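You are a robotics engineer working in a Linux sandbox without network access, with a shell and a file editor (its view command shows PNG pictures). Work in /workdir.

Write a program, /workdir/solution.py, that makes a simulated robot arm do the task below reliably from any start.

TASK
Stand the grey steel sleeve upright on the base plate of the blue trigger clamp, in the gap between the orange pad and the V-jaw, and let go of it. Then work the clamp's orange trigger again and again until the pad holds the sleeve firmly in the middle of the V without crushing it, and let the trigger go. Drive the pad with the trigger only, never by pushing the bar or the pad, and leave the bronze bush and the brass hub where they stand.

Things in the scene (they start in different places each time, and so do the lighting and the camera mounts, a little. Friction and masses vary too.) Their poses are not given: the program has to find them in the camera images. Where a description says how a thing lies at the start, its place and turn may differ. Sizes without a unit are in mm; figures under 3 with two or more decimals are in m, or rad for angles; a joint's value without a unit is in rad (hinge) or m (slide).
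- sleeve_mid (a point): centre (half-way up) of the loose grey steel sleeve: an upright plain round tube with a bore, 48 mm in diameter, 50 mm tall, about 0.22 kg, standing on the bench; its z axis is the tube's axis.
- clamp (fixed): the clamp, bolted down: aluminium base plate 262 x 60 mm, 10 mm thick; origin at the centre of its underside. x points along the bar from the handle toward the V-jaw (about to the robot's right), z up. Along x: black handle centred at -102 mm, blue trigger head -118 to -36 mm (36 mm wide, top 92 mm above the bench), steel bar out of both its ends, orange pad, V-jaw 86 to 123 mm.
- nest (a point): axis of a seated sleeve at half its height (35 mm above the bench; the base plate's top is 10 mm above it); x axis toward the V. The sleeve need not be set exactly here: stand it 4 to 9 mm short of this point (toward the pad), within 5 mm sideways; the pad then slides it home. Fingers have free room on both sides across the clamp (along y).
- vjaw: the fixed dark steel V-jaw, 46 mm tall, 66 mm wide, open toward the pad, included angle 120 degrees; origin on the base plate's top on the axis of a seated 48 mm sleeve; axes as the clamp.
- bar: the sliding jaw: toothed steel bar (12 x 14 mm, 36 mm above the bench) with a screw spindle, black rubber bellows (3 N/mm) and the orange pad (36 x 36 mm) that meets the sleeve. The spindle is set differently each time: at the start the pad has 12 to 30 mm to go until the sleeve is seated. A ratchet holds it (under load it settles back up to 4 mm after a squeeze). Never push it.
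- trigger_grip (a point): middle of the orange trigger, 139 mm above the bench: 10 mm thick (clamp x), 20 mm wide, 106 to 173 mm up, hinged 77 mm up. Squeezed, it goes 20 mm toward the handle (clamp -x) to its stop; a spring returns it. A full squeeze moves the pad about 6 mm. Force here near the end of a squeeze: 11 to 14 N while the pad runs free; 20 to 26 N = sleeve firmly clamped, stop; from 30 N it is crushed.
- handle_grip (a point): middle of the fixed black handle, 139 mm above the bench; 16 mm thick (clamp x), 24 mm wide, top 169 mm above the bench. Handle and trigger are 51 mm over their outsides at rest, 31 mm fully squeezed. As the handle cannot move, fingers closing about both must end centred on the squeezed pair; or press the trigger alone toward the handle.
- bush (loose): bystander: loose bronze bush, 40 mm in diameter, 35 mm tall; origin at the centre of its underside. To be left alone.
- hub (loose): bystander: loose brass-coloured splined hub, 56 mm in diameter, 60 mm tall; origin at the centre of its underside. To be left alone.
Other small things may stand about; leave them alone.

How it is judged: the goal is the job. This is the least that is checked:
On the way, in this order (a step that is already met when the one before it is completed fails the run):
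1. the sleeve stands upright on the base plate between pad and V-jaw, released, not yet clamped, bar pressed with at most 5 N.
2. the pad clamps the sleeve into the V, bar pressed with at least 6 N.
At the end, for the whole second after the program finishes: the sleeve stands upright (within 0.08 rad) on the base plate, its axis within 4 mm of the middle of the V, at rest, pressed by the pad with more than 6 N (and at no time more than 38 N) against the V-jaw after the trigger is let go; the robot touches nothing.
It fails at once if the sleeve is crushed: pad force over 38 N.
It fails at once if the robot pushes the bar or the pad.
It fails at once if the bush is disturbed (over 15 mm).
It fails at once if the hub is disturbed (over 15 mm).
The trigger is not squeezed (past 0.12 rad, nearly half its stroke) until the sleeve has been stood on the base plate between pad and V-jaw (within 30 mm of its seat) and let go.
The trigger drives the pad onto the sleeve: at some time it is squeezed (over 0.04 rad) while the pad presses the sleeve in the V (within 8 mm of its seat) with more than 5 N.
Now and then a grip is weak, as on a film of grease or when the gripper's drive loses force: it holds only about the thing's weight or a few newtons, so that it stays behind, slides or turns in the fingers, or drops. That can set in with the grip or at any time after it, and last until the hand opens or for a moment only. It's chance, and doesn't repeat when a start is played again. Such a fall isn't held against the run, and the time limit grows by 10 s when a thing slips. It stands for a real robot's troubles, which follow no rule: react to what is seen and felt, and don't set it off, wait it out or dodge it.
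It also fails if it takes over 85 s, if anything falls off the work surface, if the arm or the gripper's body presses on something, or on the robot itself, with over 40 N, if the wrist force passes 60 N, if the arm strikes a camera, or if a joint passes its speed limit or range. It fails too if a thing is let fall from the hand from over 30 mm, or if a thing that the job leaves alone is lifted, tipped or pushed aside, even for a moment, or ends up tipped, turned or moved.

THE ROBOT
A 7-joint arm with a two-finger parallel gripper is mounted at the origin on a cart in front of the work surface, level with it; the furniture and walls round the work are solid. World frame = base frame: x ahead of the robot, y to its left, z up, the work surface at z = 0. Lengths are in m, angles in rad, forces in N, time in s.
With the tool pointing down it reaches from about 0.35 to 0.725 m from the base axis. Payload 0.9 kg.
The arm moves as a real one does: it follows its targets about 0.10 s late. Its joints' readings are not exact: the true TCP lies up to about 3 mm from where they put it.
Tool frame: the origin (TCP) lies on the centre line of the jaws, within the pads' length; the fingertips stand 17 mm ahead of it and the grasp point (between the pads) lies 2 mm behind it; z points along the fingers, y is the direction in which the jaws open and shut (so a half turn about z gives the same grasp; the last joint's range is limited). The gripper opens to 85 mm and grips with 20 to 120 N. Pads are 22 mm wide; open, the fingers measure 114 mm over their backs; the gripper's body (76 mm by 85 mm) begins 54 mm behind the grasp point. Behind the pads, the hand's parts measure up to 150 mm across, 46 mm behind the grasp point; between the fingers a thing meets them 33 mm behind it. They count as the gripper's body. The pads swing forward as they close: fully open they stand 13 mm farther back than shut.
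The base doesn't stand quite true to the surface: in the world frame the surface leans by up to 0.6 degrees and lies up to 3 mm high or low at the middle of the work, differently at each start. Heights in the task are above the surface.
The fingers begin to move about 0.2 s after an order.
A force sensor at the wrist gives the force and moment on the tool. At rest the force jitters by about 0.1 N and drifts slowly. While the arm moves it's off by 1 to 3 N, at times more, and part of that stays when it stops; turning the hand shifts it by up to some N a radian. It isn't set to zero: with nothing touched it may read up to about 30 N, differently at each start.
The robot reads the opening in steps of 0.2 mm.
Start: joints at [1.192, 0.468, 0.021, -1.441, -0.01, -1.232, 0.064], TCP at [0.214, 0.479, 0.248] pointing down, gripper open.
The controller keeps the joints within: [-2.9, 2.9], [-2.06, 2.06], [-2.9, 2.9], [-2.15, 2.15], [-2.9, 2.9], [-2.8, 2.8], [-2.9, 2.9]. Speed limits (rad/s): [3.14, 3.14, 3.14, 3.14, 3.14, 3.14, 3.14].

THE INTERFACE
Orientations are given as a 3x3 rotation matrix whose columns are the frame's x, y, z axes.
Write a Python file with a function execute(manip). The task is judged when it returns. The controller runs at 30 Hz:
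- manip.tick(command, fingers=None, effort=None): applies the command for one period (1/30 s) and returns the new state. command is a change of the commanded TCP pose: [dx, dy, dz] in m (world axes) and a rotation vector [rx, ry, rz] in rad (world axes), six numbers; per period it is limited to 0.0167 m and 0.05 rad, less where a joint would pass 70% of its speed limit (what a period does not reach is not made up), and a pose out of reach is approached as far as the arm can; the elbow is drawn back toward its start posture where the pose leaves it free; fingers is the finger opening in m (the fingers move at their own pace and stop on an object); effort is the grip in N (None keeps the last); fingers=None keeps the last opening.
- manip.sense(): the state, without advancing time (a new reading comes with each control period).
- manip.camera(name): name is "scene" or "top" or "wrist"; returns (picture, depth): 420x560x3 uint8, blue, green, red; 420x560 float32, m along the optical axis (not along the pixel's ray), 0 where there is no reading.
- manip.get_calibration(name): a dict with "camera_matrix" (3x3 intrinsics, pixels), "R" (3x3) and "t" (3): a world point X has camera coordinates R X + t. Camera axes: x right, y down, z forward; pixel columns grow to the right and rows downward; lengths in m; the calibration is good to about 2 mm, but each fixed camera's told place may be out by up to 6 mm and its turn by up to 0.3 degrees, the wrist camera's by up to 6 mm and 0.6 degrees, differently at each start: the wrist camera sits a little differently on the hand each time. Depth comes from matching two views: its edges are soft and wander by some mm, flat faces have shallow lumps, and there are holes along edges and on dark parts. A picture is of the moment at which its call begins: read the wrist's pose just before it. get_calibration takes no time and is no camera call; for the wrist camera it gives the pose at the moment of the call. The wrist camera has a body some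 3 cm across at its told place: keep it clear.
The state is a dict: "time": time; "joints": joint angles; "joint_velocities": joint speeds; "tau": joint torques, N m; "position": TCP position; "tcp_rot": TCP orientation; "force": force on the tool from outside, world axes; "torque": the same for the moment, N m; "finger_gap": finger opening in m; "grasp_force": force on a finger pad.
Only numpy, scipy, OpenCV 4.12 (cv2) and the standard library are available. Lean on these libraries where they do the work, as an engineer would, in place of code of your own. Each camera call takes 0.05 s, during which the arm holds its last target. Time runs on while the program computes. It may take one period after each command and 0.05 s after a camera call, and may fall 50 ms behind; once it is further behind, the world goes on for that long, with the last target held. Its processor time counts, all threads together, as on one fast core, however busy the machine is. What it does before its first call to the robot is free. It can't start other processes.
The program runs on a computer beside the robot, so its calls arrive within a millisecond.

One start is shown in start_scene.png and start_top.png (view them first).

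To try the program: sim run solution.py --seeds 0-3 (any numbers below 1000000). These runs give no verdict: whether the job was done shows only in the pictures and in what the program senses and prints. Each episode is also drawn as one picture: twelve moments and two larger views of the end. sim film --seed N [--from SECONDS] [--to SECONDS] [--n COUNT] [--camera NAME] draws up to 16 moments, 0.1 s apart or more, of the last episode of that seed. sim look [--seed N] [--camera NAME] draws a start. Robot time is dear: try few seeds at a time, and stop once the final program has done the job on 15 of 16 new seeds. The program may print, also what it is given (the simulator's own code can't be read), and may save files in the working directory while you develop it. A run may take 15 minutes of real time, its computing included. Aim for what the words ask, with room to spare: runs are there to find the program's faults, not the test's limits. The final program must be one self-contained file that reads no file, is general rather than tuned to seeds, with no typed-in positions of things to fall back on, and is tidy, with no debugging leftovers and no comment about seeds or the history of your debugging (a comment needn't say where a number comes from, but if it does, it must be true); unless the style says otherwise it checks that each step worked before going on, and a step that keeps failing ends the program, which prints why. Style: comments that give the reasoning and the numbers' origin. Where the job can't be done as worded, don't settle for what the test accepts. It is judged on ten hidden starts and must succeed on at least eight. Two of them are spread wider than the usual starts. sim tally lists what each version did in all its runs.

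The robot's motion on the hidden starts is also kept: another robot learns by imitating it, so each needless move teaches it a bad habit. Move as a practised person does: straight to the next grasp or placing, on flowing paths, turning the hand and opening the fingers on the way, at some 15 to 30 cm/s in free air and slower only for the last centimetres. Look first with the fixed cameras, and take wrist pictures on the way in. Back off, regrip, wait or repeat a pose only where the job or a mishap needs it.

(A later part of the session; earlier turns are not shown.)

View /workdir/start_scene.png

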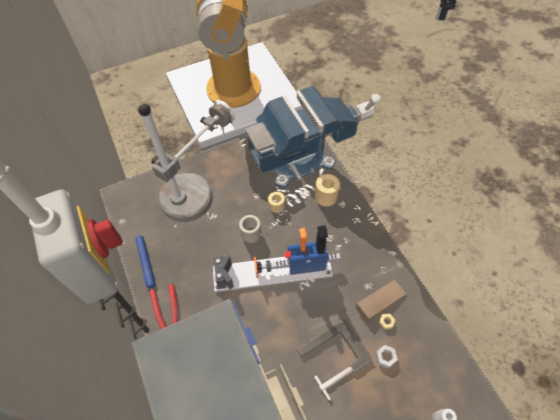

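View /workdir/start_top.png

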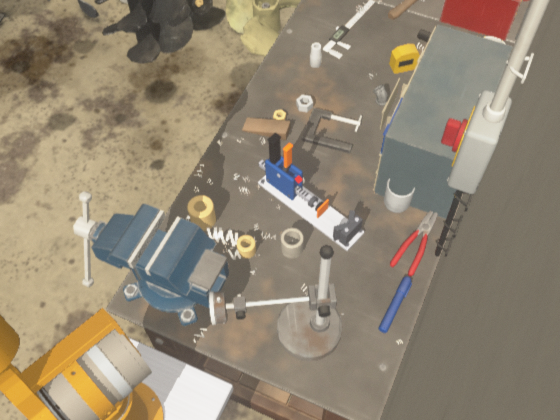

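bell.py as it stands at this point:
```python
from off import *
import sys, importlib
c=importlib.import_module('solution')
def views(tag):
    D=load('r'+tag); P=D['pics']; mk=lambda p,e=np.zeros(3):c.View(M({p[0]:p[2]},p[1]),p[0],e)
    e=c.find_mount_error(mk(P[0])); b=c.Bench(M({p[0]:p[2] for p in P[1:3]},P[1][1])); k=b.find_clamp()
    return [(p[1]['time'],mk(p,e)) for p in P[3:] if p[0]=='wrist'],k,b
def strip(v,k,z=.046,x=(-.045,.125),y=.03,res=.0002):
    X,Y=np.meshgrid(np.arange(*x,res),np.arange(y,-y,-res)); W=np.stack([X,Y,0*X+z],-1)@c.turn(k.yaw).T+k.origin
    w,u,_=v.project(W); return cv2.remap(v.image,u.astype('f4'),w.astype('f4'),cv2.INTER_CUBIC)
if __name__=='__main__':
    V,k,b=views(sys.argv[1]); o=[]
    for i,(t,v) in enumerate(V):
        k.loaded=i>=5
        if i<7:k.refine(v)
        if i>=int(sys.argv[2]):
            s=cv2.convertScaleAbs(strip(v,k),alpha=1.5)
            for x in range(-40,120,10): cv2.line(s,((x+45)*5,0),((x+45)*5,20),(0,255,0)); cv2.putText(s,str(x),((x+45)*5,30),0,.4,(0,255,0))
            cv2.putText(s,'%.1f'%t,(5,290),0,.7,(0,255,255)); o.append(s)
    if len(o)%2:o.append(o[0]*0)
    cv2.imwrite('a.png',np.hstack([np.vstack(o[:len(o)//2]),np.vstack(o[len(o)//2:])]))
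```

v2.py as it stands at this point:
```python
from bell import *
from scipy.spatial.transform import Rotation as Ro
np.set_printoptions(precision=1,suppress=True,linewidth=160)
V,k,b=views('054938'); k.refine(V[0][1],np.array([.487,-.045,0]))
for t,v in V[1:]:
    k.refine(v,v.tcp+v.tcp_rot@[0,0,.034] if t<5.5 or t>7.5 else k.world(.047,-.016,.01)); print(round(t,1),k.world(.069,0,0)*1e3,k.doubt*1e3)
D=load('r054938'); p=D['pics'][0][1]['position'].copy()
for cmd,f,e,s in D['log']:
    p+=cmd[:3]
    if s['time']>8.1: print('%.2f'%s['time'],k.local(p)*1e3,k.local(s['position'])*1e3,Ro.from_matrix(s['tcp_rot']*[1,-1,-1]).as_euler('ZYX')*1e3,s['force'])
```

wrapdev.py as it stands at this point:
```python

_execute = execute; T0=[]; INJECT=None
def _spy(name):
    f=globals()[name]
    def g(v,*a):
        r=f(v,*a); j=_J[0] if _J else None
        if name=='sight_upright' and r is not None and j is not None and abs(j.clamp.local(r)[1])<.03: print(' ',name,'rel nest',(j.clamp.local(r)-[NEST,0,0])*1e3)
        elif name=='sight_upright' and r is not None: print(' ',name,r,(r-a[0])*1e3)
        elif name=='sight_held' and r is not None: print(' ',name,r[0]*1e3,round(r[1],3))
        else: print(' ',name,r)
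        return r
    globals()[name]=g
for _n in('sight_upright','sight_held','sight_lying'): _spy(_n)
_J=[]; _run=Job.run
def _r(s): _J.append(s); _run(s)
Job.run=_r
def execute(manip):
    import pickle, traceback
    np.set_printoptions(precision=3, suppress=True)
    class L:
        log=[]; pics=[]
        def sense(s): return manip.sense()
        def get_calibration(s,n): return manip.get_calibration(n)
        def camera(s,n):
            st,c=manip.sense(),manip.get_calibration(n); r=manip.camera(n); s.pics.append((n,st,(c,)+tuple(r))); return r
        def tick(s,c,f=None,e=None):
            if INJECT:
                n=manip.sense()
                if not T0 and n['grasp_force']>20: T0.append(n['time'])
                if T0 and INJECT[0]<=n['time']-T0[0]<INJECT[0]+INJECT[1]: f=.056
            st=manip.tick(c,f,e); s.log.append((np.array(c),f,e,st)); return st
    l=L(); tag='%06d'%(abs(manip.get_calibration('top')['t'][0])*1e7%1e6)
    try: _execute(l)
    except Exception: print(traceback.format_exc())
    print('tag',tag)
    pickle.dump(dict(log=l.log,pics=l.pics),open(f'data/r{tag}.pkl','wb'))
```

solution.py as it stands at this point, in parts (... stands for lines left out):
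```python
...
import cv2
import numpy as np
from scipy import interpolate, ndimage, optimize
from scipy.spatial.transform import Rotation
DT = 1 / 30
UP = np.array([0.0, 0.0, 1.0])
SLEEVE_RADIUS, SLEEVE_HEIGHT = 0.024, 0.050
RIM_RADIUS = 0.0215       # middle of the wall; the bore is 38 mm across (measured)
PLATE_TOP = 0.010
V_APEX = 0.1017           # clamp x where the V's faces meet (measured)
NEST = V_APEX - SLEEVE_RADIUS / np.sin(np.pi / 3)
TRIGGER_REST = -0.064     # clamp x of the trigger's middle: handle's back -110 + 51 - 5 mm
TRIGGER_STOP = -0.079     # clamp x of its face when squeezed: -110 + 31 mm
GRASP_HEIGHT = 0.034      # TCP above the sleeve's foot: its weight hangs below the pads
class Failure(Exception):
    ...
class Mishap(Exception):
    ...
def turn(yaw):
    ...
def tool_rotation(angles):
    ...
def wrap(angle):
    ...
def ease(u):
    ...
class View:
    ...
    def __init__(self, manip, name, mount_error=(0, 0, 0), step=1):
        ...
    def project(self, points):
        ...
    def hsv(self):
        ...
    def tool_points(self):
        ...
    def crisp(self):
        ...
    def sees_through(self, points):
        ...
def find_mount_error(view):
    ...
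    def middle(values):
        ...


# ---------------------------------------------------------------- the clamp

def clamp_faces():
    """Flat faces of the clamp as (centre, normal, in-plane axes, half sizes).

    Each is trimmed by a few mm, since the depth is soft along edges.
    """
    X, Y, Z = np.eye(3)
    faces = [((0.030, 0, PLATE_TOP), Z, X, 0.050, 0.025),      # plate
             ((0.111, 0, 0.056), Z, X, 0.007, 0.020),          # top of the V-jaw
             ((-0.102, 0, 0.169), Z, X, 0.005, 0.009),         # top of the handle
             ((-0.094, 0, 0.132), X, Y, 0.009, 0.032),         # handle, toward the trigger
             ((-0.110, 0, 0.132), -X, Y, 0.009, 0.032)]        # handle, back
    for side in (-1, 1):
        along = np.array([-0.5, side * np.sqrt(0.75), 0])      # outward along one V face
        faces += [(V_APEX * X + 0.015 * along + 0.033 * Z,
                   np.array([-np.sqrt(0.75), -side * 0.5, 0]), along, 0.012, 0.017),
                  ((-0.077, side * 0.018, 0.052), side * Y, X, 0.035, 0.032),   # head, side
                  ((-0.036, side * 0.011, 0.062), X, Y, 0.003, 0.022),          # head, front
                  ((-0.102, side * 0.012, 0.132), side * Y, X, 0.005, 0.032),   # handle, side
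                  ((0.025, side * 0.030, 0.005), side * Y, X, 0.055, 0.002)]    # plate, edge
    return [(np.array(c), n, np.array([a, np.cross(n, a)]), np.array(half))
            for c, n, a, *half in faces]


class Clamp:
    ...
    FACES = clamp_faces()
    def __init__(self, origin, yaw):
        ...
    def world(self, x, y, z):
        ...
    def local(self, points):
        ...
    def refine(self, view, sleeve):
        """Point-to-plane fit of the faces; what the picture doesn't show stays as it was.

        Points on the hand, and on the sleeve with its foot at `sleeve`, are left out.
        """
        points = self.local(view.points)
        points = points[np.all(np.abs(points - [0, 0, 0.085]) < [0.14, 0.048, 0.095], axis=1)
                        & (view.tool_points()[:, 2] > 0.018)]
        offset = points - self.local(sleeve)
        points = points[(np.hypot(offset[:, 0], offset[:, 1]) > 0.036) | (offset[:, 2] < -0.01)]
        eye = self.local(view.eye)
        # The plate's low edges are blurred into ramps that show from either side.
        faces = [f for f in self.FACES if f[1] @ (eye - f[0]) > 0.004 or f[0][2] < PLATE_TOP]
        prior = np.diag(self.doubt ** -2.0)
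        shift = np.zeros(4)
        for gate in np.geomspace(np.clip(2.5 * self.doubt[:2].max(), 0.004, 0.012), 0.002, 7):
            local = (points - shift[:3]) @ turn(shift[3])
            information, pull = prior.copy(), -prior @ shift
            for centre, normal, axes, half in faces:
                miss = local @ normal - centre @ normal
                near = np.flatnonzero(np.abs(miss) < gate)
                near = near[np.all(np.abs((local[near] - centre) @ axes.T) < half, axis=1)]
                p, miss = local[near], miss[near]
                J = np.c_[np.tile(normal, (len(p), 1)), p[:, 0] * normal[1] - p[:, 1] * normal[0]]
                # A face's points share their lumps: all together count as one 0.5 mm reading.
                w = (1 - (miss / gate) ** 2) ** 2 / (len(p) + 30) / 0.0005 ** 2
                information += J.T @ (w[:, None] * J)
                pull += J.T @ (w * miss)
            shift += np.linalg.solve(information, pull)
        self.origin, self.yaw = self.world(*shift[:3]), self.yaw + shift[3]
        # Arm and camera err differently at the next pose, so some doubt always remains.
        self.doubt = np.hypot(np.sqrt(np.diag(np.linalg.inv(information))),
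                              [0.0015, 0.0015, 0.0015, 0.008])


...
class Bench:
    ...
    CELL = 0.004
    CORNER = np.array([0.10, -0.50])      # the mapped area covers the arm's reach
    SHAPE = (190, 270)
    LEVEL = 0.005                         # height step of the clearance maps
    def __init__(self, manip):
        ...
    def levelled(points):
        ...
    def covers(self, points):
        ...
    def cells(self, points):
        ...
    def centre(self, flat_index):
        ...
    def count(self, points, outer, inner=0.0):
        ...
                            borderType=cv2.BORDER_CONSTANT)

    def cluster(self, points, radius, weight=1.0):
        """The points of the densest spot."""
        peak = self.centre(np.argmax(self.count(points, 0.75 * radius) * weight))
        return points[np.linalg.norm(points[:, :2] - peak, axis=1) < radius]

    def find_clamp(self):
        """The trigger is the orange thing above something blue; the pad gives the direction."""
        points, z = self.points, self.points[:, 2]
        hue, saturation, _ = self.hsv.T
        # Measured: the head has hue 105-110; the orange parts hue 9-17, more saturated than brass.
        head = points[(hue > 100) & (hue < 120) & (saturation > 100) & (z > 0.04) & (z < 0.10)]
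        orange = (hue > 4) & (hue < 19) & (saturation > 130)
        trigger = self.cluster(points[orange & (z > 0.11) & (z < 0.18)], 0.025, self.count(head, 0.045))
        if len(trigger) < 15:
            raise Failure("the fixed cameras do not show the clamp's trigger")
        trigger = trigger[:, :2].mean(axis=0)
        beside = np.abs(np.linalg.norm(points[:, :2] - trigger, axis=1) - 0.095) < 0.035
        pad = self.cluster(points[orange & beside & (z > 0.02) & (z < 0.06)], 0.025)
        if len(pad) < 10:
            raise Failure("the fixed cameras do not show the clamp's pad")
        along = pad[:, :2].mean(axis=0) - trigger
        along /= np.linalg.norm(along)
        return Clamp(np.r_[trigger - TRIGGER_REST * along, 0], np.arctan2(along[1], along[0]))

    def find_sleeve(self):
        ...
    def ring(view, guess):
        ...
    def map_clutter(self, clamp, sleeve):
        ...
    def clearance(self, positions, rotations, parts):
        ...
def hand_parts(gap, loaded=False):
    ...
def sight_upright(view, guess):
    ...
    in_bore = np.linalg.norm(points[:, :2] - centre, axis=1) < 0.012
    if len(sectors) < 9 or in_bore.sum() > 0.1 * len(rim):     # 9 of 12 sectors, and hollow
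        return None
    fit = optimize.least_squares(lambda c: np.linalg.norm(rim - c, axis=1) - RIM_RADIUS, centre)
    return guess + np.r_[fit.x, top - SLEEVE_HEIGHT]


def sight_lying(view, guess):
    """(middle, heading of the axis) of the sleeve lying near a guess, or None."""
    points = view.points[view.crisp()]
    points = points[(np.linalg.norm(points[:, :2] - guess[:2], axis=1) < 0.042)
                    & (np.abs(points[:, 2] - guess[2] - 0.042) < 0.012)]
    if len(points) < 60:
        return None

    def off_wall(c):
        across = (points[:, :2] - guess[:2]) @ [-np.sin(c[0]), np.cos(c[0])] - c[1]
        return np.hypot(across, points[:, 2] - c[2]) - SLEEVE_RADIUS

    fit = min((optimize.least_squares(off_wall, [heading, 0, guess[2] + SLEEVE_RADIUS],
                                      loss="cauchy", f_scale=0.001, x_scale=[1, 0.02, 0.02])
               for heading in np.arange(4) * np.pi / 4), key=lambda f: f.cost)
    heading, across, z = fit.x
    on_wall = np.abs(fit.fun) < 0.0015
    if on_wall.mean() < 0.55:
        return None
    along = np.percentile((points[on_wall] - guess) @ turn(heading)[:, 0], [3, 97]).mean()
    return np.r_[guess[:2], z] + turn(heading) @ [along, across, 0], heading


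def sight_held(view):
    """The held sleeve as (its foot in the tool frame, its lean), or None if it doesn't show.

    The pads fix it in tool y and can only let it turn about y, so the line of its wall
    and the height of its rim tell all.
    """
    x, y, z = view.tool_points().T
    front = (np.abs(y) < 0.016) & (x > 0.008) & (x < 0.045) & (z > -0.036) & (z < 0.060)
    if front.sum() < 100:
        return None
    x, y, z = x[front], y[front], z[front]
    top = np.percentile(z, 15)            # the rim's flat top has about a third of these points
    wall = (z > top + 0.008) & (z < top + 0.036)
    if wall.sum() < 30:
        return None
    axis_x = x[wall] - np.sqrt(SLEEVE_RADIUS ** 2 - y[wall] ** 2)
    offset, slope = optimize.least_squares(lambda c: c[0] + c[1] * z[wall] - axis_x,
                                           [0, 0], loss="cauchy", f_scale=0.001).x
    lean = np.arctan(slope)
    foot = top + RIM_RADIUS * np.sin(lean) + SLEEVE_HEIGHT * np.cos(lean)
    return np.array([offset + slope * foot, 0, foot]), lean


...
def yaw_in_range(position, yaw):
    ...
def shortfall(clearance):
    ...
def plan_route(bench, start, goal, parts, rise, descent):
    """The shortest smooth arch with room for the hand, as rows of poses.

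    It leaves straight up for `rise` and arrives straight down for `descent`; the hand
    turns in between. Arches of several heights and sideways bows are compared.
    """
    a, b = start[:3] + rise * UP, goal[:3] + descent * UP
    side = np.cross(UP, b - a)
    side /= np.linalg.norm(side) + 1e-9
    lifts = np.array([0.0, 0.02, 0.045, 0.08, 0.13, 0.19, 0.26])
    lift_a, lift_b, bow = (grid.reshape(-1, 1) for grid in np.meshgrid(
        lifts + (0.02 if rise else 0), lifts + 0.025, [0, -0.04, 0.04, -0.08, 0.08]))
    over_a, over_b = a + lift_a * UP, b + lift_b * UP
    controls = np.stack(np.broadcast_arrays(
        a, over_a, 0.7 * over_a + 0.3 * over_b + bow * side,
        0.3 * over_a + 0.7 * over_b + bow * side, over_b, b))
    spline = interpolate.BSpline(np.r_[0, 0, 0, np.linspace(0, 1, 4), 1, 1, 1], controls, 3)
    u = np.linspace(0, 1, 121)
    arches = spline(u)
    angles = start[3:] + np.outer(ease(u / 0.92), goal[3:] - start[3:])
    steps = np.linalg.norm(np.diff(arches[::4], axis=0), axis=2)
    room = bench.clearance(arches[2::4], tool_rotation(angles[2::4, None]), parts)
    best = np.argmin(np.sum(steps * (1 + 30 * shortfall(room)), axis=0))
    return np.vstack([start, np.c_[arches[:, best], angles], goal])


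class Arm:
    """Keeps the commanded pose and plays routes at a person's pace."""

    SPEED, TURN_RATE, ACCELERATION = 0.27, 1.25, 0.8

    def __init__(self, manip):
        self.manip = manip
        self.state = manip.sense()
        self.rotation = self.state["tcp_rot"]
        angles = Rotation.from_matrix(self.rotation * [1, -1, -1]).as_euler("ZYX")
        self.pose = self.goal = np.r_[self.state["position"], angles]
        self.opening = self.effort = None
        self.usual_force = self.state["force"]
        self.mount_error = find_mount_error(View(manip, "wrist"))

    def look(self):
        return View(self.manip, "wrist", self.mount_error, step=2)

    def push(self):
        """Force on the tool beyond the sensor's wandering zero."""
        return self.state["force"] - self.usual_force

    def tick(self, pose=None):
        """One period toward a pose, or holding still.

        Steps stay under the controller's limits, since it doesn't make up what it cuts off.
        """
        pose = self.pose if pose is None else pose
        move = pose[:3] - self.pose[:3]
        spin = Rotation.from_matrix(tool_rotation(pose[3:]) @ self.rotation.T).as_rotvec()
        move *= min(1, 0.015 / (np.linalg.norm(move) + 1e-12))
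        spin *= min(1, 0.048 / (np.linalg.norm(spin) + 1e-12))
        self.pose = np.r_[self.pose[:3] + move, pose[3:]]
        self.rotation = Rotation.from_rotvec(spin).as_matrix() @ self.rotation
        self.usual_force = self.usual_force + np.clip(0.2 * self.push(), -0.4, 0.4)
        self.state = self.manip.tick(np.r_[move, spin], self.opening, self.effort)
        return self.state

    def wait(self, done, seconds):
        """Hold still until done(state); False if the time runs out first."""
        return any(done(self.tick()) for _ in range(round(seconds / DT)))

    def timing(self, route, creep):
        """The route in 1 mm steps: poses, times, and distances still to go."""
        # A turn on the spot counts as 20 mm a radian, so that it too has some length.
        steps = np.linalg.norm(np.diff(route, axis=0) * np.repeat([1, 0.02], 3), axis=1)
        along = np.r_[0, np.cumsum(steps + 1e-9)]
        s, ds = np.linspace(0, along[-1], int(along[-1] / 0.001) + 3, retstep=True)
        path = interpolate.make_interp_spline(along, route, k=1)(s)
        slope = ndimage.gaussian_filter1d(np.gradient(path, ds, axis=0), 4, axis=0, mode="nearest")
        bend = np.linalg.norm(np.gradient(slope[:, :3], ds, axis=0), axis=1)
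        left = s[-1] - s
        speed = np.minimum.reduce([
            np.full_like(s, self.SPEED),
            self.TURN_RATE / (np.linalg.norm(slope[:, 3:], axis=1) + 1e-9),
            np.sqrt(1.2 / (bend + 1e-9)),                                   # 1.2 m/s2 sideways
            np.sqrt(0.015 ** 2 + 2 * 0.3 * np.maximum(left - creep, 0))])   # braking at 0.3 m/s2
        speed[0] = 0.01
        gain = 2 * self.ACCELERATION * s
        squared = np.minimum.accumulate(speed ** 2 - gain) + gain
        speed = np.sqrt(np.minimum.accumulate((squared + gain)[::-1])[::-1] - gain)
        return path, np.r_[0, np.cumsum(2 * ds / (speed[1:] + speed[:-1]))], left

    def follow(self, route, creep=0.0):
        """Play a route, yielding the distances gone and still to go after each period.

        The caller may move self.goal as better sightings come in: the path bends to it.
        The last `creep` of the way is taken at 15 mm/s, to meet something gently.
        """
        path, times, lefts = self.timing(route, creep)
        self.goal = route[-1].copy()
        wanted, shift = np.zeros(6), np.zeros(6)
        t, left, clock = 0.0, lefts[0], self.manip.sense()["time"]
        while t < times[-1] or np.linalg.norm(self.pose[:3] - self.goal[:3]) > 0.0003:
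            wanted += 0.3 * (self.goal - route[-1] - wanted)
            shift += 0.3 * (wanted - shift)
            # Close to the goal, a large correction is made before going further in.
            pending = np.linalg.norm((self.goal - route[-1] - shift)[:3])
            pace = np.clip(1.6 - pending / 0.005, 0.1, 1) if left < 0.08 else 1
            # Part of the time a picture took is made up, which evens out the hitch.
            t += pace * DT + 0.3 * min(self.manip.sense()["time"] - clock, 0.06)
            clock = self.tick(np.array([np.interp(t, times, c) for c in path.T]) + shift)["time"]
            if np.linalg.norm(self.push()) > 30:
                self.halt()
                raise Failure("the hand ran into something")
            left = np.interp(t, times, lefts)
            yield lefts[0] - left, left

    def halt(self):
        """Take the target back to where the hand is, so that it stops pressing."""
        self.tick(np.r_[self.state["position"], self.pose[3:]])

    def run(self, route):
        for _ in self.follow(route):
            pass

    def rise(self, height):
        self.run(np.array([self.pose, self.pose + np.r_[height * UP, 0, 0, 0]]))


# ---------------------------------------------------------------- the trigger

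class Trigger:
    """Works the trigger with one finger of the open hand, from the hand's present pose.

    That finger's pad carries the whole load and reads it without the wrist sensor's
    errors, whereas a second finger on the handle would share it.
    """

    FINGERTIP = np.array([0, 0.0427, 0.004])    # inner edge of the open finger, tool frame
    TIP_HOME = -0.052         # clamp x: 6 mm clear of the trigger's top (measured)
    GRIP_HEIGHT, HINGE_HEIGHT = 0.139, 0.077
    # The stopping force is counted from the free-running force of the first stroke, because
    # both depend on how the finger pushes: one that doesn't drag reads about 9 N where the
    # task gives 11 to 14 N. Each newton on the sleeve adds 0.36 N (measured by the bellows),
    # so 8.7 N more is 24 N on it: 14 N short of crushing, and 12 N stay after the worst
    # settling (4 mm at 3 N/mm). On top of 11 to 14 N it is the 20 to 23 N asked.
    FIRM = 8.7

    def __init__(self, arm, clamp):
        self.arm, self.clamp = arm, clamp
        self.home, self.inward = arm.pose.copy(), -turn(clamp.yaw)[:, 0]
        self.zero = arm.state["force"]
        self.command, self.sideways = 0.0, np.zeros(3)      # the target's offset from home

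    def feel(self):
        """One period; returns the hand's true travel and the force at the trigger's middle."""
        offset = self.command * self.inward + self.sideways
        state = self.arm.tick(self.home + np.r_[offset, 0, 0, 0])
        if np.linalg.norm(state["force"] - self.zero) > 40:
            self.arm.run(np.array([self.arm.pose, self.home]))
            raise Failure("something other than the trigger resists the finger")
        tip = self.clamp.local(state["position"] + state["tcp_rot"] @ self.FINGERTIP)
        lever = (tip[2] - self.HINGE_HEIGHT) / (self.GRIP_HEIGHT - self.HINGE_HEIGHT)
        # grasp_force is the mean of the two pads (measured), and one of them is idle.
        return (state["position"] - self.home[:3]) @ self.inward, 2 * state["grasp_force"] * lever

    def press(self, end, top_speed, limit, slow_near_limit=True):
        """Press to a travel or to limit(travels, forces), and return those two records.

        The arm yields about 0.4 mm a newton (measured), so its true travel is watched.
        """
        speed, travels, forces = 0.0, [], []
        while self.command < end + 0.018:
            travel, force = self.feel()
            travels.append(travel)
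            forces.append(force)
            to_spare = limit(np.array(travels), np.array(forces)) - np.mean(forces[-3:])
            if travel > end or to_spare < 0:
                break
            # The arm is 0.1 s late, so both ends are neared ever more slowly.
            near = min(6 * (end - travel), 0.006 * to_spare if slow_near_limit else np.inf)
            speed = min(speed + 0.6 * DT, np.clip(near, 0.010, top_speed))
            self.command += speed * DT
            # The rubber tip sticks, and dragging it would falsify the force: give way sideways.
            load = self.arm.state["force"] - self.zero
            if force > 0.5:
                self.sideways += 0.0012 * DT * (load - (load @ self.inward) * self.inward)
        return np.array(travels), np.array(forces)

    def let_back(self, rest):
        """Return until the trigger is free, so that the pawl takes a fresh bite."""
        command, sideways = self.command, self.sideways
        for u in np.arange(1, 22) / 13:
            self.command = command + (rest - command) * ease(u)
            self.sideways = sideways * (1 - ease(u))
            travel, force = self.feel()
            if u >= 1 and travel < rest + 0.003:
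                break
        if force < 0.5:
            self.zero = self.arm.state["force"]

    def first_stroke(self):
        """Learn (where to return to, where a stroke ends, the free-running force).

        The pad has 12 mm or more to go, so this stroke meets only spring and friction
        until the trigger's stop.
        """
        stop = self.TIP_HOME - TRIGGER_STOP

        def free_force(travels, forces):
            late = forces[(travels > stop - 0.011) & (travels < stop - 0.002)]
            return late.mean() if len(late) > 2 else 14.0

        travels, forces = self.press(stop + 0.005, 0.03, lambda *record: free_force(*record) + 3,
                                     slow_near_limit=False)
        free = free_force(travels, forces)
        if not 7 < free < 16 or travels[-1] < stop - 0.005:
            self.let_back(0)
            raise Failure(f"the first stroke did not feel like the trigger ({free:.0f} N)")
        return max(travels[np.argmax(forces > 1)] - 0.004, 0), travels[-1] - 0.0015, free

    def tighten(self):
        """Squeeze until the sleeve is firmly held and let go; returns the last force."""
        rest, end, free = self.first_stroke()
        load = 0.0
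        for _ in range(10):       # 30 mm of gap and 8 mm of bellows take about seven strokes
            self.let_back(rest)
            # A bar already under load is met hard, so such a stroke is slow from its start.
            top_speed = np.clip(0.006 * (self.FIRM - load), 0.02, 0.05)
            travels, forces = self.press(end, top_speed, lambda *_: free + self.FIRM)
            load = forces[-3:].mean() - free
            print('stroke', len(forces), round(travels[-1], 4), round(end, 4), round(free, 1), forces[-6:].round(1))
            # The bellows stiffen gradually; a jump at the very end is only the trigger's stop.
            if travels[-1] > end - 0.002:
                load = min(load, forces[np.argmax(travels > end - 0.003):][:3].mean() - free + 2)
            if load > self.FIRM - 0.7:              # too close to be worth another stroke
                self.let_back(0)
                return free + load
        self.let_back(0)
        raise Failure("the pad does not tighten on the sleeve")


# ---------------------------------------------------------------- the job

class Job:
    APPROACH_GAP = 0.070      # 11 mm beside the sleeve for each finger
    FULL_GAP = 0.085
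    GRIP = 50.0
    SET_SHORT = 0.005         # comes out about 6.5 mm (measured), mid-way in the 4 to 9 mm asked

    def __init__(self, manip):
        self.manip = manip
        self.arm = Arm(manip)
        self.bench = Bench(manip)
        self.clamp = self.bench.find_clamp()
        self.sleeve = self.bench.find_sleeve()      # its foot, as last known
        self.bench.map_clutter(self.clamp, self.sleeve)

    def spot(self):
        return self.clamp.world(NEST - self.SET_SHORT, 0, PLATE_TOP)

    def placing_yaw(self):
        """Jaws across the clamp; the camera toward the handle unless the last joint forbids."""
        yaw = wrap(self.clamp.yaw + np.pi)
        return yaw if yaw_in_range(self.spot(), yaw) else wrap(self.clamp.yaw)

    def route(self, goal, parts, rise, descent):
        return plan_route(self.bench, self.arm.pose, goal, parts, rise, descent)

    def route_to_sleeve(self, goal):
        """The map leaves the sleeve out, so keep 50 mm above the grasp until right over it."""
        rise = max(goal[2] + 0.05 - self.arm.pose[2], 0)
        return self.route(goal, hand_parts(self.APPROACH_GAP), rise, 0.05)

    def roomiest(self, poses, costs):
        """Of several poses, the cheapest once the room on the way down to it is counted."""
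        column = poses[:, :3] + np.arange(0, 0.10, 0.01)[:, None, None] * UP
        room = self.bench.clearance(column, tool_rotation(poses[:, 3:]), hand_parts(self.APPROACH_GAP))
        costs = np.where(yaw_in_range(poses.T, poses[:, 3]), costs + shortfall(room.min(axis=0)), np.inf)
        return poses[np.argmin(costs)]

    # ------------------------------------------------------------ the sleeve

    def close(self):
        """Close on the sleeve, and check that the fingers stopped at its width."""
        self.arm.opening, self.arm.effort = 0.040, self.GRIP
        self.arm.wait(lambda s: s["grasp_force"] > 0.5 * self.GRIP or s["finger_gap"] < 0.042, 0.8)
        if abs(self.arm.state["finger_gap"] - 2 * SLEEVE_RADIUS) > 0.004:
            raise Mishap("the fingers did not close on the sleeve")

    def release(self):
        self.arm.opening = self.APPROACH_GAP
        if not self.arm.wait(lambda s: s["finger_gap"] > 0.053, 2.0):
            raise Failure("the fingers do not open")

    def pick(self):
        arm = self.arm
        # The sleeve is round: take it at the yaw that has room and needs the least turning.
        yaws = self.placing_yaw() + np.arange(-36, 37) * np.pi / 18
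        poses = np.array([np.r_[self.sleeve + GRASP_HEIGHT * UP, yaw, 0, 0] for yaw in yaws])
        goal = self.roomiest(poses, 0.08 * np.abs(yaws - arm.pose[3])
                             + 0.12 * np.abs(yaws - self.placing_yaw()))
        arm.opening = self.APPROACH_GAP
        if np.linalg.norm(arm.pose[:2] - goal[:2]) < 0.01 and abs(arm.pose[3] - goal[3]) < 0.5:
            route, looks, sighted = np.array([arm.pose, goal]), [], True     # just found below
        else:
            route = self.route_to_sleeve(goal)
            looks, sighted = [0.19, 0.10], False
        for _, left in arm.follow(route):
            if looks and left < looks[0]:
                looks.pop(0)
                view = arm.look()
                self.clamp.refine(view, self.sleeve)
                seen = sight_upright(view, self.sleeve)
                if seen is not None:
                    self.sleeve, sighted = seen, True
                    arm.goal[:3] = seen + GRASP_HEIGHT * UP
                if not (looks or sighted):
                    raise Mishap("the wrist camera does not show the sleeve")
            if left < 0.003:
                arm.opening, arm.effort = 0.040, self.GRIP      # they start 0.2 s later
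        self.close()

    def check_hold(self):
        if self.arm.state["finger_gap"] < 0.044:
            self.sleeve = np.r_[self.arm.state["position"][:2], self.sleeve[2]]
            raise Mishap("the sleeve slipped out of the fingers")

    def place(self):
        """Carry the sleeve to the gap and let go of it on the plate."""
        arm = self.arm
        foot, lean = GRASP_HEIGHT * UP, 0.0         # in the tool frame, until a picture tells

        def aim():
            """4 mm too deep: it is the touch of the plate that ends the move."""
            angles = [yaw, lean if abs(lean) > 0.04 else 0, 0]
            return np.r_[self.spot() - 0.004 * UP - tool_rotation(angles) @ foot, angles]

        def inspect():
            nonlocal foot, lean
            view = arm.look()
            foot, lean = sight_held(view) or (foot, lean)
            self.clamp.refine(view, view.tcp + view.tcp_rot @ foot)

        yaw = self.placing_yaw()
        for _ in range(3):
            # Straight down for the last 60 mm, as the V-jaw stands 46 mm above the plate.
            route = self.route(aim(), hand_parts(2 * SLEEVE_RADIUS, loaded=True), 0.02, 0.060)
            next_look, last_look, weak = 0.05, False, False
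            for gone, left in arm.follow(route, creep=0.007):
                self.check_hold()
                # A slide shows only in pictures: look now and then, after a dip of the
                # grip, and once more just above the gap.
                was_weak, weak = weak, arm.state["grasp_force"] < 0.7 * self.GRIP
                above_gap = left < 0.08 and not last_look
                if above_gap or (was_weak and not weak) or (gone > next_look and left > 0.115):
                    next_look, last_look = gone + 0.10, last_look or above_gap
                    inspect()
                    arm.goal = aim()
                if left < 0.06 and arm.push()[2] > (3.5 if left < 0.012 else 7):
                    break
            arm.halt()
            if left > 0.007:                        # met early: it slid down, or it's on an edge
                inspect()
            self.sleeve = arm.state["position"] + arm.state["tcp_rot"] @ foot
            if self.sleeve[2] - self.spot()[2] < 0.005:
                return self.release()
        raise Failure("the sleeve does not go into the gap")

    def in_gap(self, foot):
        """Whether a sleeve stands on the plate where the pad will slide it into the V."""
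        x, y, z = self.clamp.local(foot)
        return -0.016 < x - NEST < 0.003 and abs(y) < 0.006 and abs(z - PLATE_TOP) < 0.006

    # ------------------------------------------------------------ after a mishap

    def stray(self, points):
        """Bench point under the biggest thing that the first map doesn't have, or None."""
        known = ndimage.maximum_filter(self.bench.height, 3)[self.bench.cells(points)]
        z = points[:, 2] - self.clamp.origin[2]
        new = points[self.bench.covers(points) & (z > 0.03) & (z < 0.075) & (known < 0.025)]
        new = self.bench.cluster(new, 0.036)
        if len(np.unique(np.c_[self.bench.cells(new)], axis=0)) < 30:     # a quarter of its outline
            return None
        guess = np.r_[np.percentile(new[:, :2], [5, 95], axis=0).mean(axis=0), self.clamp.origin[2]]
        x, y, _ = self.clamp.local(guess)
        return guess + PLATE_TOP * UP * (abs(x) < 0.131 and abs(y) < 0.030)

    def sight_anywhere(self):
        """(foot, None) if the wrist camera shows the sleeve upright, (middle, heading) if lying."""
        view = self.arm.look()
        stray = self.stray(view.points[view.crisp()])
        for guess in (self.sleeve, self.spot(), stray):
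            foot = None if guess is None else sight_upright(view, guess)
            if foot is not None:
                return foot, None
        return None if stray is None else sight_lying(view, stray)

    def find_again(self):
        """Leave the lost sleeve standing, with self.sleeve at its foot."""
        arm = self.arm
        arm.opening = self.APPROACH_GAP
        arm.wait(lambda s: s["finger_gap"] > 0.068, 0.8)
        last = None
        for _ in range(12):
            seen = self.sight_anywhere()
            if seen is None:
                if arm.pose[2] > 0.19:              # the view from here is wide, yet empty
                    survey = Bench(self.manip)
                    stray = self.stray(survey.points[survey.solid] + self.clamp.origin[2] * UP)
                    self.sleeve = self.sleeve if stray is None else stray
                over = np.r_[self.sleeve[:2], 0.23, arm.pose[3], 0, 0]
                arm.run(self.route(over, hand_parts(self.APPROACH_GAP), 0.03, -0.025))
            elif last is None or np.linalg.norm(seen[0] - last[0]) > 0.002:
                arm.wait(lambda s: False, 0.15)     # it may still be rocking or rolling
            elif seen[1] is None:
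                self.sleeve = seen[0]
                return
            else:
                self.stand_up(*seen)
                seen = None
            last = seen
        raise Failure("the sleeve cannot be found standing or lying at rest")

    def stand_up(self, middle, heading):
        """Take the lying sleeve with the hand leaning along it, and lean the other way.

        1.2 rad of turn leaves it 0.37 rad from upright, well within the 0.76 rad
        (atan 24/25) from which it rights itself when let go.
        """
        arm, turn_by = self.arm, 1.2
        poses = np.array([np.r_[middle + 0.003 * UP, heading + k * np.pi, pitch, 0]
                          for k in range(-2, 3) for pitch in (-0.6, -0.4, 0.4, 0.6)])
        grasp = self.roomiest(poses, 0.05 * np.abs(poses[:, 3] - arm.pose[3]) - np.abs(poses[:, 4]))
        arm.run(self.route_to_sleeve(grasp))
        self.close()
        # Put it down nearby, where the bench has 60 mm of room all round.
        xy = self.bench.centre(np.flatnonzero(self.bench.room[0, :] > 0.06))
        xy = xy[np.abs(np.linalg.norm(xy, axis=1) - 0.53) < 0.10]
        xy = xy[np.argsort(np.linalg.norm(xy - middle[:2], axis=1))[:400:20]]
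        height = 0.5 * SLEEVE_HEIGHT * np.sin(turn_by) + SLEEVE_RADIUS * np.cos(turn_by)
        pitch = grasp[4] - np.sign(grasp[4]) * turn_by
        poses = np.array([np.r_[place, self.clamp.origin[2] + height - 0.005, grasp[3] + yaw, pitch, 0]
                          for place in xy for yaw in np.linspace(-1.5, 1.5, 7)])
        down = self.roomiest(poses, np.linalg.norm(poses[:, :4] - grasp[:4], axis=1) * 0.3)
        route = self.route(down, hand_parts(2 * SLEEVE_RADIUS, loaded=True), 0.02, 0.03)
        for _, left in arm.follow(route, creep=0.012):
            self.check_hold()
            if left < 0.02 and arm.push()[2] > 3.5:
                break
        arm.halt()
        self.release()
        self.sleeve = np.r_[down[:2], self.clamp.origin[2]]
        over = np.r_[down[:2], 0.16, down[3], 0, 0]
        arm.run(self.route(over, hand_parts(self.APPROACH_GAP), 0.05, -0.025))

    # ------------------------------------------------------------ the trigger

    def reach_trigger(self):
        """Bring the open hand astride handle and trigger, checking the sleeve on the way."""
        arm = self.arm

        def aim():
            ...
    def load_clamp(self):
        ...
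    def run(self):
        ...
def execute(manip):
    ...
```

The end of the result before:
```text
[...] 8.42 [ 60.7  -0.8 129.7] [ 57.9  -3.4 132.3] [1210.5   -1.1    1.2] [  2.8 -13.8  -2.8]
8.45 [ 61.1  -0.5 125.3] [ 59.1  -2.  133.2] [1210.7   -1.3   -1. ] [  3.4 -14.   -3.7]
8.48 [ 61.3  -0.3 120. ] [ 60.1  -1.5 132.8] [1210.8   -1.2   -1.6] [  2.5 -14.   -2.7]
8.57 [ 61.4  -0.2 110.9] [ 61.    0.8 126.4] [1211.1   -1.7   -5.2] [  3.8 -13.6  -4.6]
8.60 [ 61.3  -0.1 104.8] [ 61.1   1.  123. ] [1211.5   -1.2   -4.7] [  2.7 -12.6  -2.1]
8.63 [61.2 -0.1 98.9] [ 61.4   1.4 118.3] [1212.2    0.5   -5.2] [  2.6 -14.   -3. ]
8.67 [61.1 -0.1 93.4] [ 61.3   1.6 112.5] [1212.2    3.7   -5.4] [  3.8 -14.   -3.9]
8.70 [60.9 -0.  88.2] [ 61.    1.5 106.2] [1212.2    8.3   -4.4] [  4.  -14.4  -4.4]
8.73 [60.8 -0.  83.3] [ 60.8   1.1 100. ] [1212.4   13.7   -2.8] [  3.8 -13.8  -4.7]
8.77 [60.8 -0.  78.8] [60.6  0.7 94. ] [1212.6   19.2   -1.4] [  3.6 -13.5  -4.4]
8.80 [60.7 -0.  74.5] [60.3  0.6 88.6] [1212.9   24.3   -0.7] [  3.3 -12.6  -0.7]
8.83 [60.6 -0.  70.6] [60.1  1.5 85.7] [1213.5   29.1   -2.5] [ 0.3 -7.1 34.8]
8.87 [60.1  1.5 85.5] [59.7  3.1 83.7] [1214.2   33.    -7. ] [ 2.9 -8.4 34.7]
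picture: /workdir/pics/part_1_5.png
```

```bash
cd /workdir; rm data/r130176.pkl; python3 - <<'E'
s=open('solution.py').read()
def rep(a,b):
    global s
    assert s.count(a)==1,a
    s=s.replace(a,b)
def between(a,b,new):
    global s
    i=s.index(a); j=s.index(b,i); s=s[:i]+new+s[j:]
rep('''                  ((-0.036, side * 0.011, 0.062), X, Y, 0.003, 0.022),          # head, front
''','''                  ((-0.036, side * 0.012, 0.048), X, Y, 0.003, 0.024),          # head, front
''')
rep('''    Each is trimmed by a few mm, since the depth is soft along edges.
''','''    Each is trimmed by a few mm, since the depth is soft along edges; the head's front
    also stops short of the red button that stands out from it.
''')
rep('''                p, miss = local[near], miss[near]
''','''                if len(near) < 15:        # a sliver may as well be the smear of something else
                    continue
                p, miss = local[near], miss[near]
''')
rep("(len(p) + 30) / 0.0005","(len(p) + 60) / 0.0005")
rep('''        self.doubt = np.hypot(np.sqrt(np.diag(np.linalg.inv(information))),
                              [0.0015, 0.0015, 0.0015, 0.008])''','''        self.doubt = np.maximum(np.sqrt(np.diag(np.linalg.inv(information))),
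                                [0.0015, 0.0015, 0.0015, 0.008])''')
between("def sight_lying","def sight_held",'''def fit_lying(points):
    """(middle, heading, elevation of the axis) of a lying sleeve from its points, or None.

    The axis needn't be level: one end may rest on the base plate.
    """
    mean = points.mean(axis=0)

    def frame(c):
        return Rotation.from_euler("ZY", [c[0], -c[1]]).as_matrix()

    def off_wall(c):
        return np.linalg.norm((points - mean) @ frame(c)[:, 1:] - c[2:], axis=1) - SLEEVE_RADIUS

    fit = min((optimize.least_squares(off_wall, [heading, 0, 0, -0.018], loss="cauchy",
                                      f_scale=0.001, x_scale=[1, 1, 0.02, 0.02], max_nfev=25)
               for heading in np.arange(4) * np.pi / 4), key=lambda f: f.cost)
    on_wall = np.abs(fit.fun) < 0.0015
    if on_wall.mean() < 0.5 or abs(fit.x[1]) > 0.9:
        return None
    along = np.percentile((points[on_wall] - mean) @ frame(fit.x)[:, 0], [3, 97]).mean()
    return mean + frame(fit.x) @ [along, *fit.x[2:]], fit.x[0] % (2 * np.pi), fit.x[1]


''')
rep('''            if np.linalg.norm(self.push()) > 30:
                self.halt()
                raise Failure("the hand ran into something")
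            left = np.interp(t, times, lefts)
            yield lefts[0] - left, left
''','''            left = np.interp(t, times, lefts)
            yield lefts[0] - left, left
            if np.linalg.norm(self.push()) > 30:    # a contact that the caller didn't expect
                self.halt()
                raise Failure("the hand ran into something")
''')
between("        if np.linalg.norm(arm.pose[:2] - goal[:2]) < 0.01","            if left < 0.003:",'''        if np.linalg.norm(arm.pose[:2] - goal[:2]) < 0.01 and abs(arm.pose[3] - goal[3]) < 0.5:
            route, looks = np.array([arm.pose, goal]), []       # just found, right below
        else:
            route = self.route_to_sleeve(goal)
            # One picture where the camera passes closest to the clamp's head, and one of the
            # sleeve from 0.11 m, with a spare in case a finger hides it.
            steps = np.linalg.norm(np.diff(route[:, :3], axis=0), axis=1)
            cameras = route[:-1, :3] + tool_rotation(route[:-1, 3:]) @ [0.03, 0, 0]
            passing = np.argmin(np.linalg.norm(self.clamp.local(cameras)[:, :2] - [-0.04, 0], axis=1))
            looks = [left for left in [steps[passing:].sum()] if left > 0.15] + [0.11, 0.08]
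        for _, left in arm.follow(route):
            if looks and left < looks[0]:
                distance = looks.pop(0)
                view = arm.look()
                self.clamp.refine(view, self.sleeve)
                seen = sight_upright(view, self.sleeve)
                if seen is not None:
                    self.sleeve = seen
                    arm.goal[:3] = seen + GRASP_HEIGHT * UP
                    looks = looks if distance > 0.15 else []
                elif not looks:
                    raise Mishap("the wrist camera does not show the sleeve")
''')
rep("cameras = route","centres = route"); rep("self.clamp.local(cameras)","self.clamp.local(centres)")
rep("One picture where the camera passes closest to","One picture where the view's centre passes closest to")
rep("the clamp's head, and one of the\n            # sleeve from","the clamp's head, and one\n            # of the sleeve from")
rep('''state["finger_gap"] < 0.044:''','''state["finger_gap"] < 0.045:    # on the sleeve it reads 47 mm (measured)''')
rep("next_look, last_look = gone + 0.10, last_look or above_gap","next_look, last_look = gone + (0.04 if weak else 0.10), last_look or above_gap")
rep("look now and then, after a dip of the\n                # grip, and once more","look now and then (more often while the\n                # grip is weak), after a dip of the grip, and once more")
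between("    def stray(","        # Put it down nearby",'''    def stray(self, points):
        """Points of the biggest thing that the first map doesn't have, or None."""
        known = ndimage.maximum_filter(self.bench.height, 3)[self.bench.cells(points)]
        z = points[:, 2] - self.clamp.origin[2]
        new = points[self.bench.covers(points) & (z > 0.025) & (z < 0.080) & (known < 0.025)]
        new = self.bench.cluster(new, 0.040)
        cells = np.unique(np.c_[self.bench.cells(new)], axis=0)
        return new if len(cells) > 30 else None     # a quarter of the sleeve's footprint

    def below(self, points):
        """The place on the bench or the base plate under the middle of some points."""
        place = np.r_[np.percentile(points[:, :2], [5, 95], axis=0).mean(axis=0), self.clamp.origin[2]]
        x, y, _ = self.clamp.local(place)
        return place + PLATE_TOP * UP * (abs(x) < 0.131 and abs(y) < 0.030)

    def sight_anywhere(self):
        """From the wrist: (foot,) of the upright sleeve, fit_lying's answer, or None."""
        view = self.arm.look()
        stray = self.stray(view.points[view.crisp() & (view.tool_points()[:, 2] > 0.015)])
        for guess in [self.sleeve, self.spot()] + ([] if stray is None else [self.below(stray)]):
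            foot = sight_upright(view, guess)
            if foot is not None:
                return (foot,)
        if stray is None:
            return None
        self.sleeve = self.below(stray)
        # From low down the fingers hide too much to tell how it lies.
        return fit_lying(stray[::len(stray) // 400 + 1]) if self.arm.pose[2] > 0.13 else None

    def find_again(self):
        """Leave the lost sleeve standing, with self.sleeve at its foot."""
        arm = self.arm
        arm.opening = self.APPROACH_GAP
        arm.wait(lambda s: s["finger_gap"] > 0.068, 0.8)
        last, misses = None, 0
        for _ in range(30):
            seen = self.sight_anywhere()
            if seen is None:
                misses += 1
                if misses > 3:
                    break
                if misses > 1:                      # it has gone further: ask the fixed cameras
                    survey = Bench(self.manip)
                    stray = self.stray(survey.points[survey.solid] + self.clamp.origin[2] * UP)
                    self.sleeve = self.sleeve if stray is None else self.below(stray)
                self.hover(0.18 + 0.03 * misses)
            elif last is None or np.linalg.norm(seen[0] - last[0]) > 0.002:
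                arm.wait(lambda s: False, 0.1)      # it may still be rocking or rolling
            elif len(seen) == 1:
                self.sleeve = seen[0]
                return
            else:
                self.stand_up(*seen)
                seen, misses = None, 0
            last = seen
        raise Failure("the sleeve cannot be found standing or lying at rest")

    def hover(self, height):
        """Rise clear of the sleeve and look straight down on where it was last known."""
        over = np.r_[self.sleeve[:2], height, self.arm.pose[3], 0, 0]
        rise = max(0.09 - self.arm.pose[2], 0)
        self.arm.run(self.route(over, hand_parts(self.APPROACH_GAP), rise, -0.025))

    def stand_up(self, middle, heading, elevation):
        """Take the lying sleeve with the hand leaning along it, and lean the other way.

        It is let go 0.35 rad from upright, well within the 0.76 rad (atan 24/25) from
        which it rights itself; that spares the hand some of the lean.
        """
        arm, short = self.arm, 0.35
        options = [(heading + k * np.pi, pitch, pitch + elevation * (-1) ** k
                    - np.sign(pitch) * (np.pi / 2 - short))
                   for k in range(-3, 2) for pitch in (-0.6, -0.4, 0.4, 0.6)]
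        # 5 mm short of the middle, so that its corner stays off the parts between the fingers.
        poses = np.array([np.r_[middle - tool_rotation([yaw, pitch, 0]) @ (0.005 * UP), yaw, pitch, 0]
                          for yaw, pitch, _ in options])
        end_pitches = np.array(options)[:, 2]
        best = self.roomiest(poses, 0.05 * np.abs(poses[:, 3] - arm.pose[3]) + np.abs(end_pitches))
        grasp, pitch = poses[best], end_pitches[best]
        arm.run(self.route_to_sleeve(grasp))
        self.close()
''')
between("        # Put it down nearby","    # ------------------------------------------------------------ the trigger",'''        # Put it down nearby, within easy reach, where the bench has 55 mm of room all round.
        xy = self.bench.centre(np.flatnonzero(self.bench.room[0] > 0.055))
        xy = xy[(np.abs(np.linalg.norm(xy, axis=1) - 0.53) < 0.10) & self.bench.on_top(xy)]
        if not len(xy):
            raise Failure("there is no room to stand the sleeve up")
        xy = xy[np.argsort(np.linalg.norm(xy - middle[:2], axis=1))[:600:20]]
        height = SLEEVE_HEIGHT / 2 * np.cos(short) + SLEEVE_RADIUS * np.sin(short)
        poses = np.array([np.r_[place, self.clamp.origin[2] + height - 0.002, grasp[3] + yaw, pitch, 0]
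                          for place in xy for yaw in np.linspace(-1.5, 1.5, 7)])
        down = poses[self.roomiest(poses, np.linalg.norm(poses[:, :4] - grasp[:4], axis=1) * 0.3)]
        route = self.route(down, hand_parts(2 * SLEEVE_RADIUS, loaded=True), 0.02, 0.03)
        for _, left in arm.follow(route, creep=0.012):
            self.check_hold()
            if left < 0.02 and arm.push()[2] > 3.5:
                break
        arm.halt()
        self.release()
        self.sleeve = np.r_[down[:2], self.clamp.origin[2]]
        self.hover(0.14)

''')
rep('''        """Of several poses, the cheapest once the room on the way down to it is counted."""''','''        """Index of the cheapest pose, once the room on the way down to it is counted."""''')
rep('''        costs = np.where(yaw_in_range(poses.T, poses[:, 3]), costs + shortfall(room.min(axis=0)), np.inf)
        return poses[np.argmin(costs)]''','''        costs = costs + shortfall(room.min(axis=0))
        return np.argmin(np.where(yaw_in_range(poses.T, poses[:, 3]), costs, np.inf))''')
rep('''        goal = self.roomiest(poses, 0.08 * np.abs(yaws - arm.pose[3])
                             + 0.12 * np.abs(yaws - self.placing_yaw()))''','''        turning = 0.08 * np.abs(yaws - arm.pose[3]) + 0.12 * np.abs(yaws - self.placing_yaw())
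        goal = poses[self.roomiest(poses, turning)]''')
rep('''    def find_clamp(self):''','''    def on_top(self, xy):
        """Whether places are well in from the bench's edge: there is something all round them."""
        seen = (self.count(self.points, 0.012) > 0).astype(np.uint8)
        return cv2.erode(seen, np.ones((29, 29)))[self.cells(xy)] > 0       # 56 mm each way

    def find_clamp(self):''')
open('solution.py','w').write(s)
w=open('wrapdev.py').read()
w=w.replace("'sight_lying'","'fit_lying'").replace("pics=l.pics)","pics=l.pics[:34])")
w=w.replace("_J=[];","""_ref=Clamp.refine
def _rf(s,v,sl):
    a=s.world(NEST,0,0); _ref(s,v,sl); print('  refine',(turn(s.yaw).T@(s.world(NEST,0,0)-a)*1e3).round(1),(s.doubt[:2]*1e3).round(1))
Clamp.refine=_rf
_J=[];""")
open('wrapdev.py','w').write(w)
E
cat > v2.py <<'E'
from bell import *
np.set_printoptions(precision=1,suppress=True,linewidth=200)
for tag in '054938 005790 081717 108665 124034 322534 034759'.split():
    V,k,b=views(tag); sl=b.find_sleeve(); E=[]
    for t,v in V[:-1]:
        h=c.sight_held(v); st=c.sight_upright(v,k.world(.068,0,.01))
        k.refine(v,v.tcp+v.tcp_rot@h[0] if h else (st if st is not None else sl)); E.append((k.world(c.NEST,0,0),k.doubt[0]))
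    print(tag,' '.join('%5.1f/%4.1f(%.1f)'%(*(k.local(e)[:2]*1e3-[c.NEST*1e3,0]),d*1e3) for e,d in E))
E
python3 v2.py
mk(){ cat solution.py wrapdev.py | sed "s/INJECT=None/INJECT=$2/" > $1; }; mk i2.py '(0.65,0.2)';  sim run i2.py --seeds 4
```

```text
054938 -10.2/-2.4(8.0)  -0.0/-1.9(1.5)  -0.0/-0.7(1.5)   0.0/-0.1(1.5)   0.0/-0.0(1.5)   0.0/-0.2(1.5)  -0.0/-0.3(1.5)  -0.0/-0.2(1.5)   0.0/-0.2(1.5)   0.0/-0.0(1.5)
005790   0.5/ 3.7(1.5)   0.5/ 2.2(1.5)   0.5/ 2.2(1.5)   0.5/ 2.9(1.5)   0.8/ 1.6(1.5)   0.4/ 1.2(1.5)  -0.1/ 0.8(1.5)   0.0/-0.0(1.5)
081717   0.1/-0.1(1.5)   0.4/-0.7(1.5)   0.4/-0.7(1.5)   0.6/-1.1(1.5)   0.7/-0.9(1.5)  -0.0/ 0.0(1.5)
108665  -1.5/ 1.4(8.0)  -1.5/ 1.4(8.0)  -0.5/ 0.9(1.5)  -0.8/ 0.4(1.5)  -0.7/-0.0(1.5)  -0.0/ 0.0(1.5)
124034   0.3/-0.3(1.5)   0.0/-0.8(1.5)   0.3/-1.4(1.5)  -1.5/-1.3(1.5)  -1.1/-0.7(1.5)  -0.0/-0.0(1.5)
322534   1.4/-0.5(1.5)   1.6/-0.4(1.5)   1.6/-0.4(1.5)   1.5/-0.3(1.5)   0.3/-0.2(1.5)   0.4/-0.4(1.5)   0.0/ 0.0(1.5)
034759  -0.6/ 1.5(1.5)  -0.6/ 1.4(1.5)  -0.8/ 0.8(1.5)   0.4/ 1.2(1.5)   0.3/ 1.2(1.5)   0.5/ 1.2(1.5)  -0.3/ 1.2(1.5)  -0.7/ 0.5(1.5)  -1.1/ 1.0(1.5)  -0.4/ 0.6(1.5)   0.0/-0.0(1.5)
seed 4: ran (33.47 s, 0.32 s of it while the program computed)
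  peaks (forces smoothed over 0.04 s; joint_speed as a share of its limit): {'wrist_N': 17.51, 'joint_speed': 0.62}
  printed:
      refine [0. 3. 0.] [8. 3.]
      sight_upright [0.559 0.048 0.   ] [5.669 4.824 0.086]
      sight_held [-1.941  0.    34.365] -0.01
      refine [-0. -0.  0.] [8.  2.2]
      sight_held [-1.917  0.    34.369] -0.009
      refine [-2.3  2.3  0.8] [1.5 1.5]
    At 4.8 s the sleeve slipped out of the fingers.
      sight_upright None
      sight_upright None
      sight_upright None
      sight_upright None
      sight_upright None
      sight_upright None
      fit_lying (array([ 0.555, -0.117,  0.03 ]), np.float64(2.535336534474449), np.float64(-0.26759978647384874))
      sight_upright None
      sight_upright None
      sight_upright None
      fit_lying (array([ 0.555, -0.117,  0.03 ]), np.float64(2.5466489812924893), np.float64(-0.2669078681281161))
      sight_upright [0.518 0.031 0.   ] [ 7.751  1.231 -0.346]
      sight_upright [0.518 0.031 0.   ] [ 7.794  0.569 -0.29 ]
      refine [ 0.   0.3 -0.8] [1.5 1.5]
      sight_upright [0.517 0.031 0.   ] [-0.367  0.92  -0.064]
      sight_held [-0.67   0.    34.406] -0.001
      refine [0.  0.1 0. ] [1.5 1.5]
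      sight_held [-0.5    0.    34.499] 0.003
      refine [ 0.  -0.4  0.5] [1.5 1.5]
      sight_held [-0.581  0.    34.416] -0.001
      refine [0.3 0.  0.2] [1.5 1.5]
      sight_held [-0.546  0.    34.504] 0.002
      refine [-0.8 -0.3 -0.1] [1.5 1.5]
      refine [-0.5 -0.1 -0. ] [1.5 1.5]
      sight_upright rel nest [-6.169  0.182 10.028]
      refine [-0.2  0.4 -0.3] [1.5 1.5]
      sight_upright rel nest [-6.645  2.388  9.847]
    stroke 23 0.0271 0.0265 9.2 [10.5  8.7  9.7  8.3  6.7  8. ]
    stroke 23 0.0268 0.0265 9.2 [ 9.8  9.2 10.3  7.6  8.   7.2]
    stroke 24 0.0271 0.0265 9.2 [ 9.9 10.2  8.   9.4  8.2  8.5]
    stroke 38 0.0267 0.0265 9.2 [15.2 16.  15.8 16.3 16.2 16.5]
    stroke 53 0.0198 0.0265 9.2 [17.6 17.5 17.6 17.9 18.  18.2]
      sight_upright rel nest [-0.415  1.348  9.521]
    Sleeve clamped, with 18.0 N on the trigger.
    tag 130176
seed 4 drawn, picture: /workdir/pics/film_22_4.png
1 run
```

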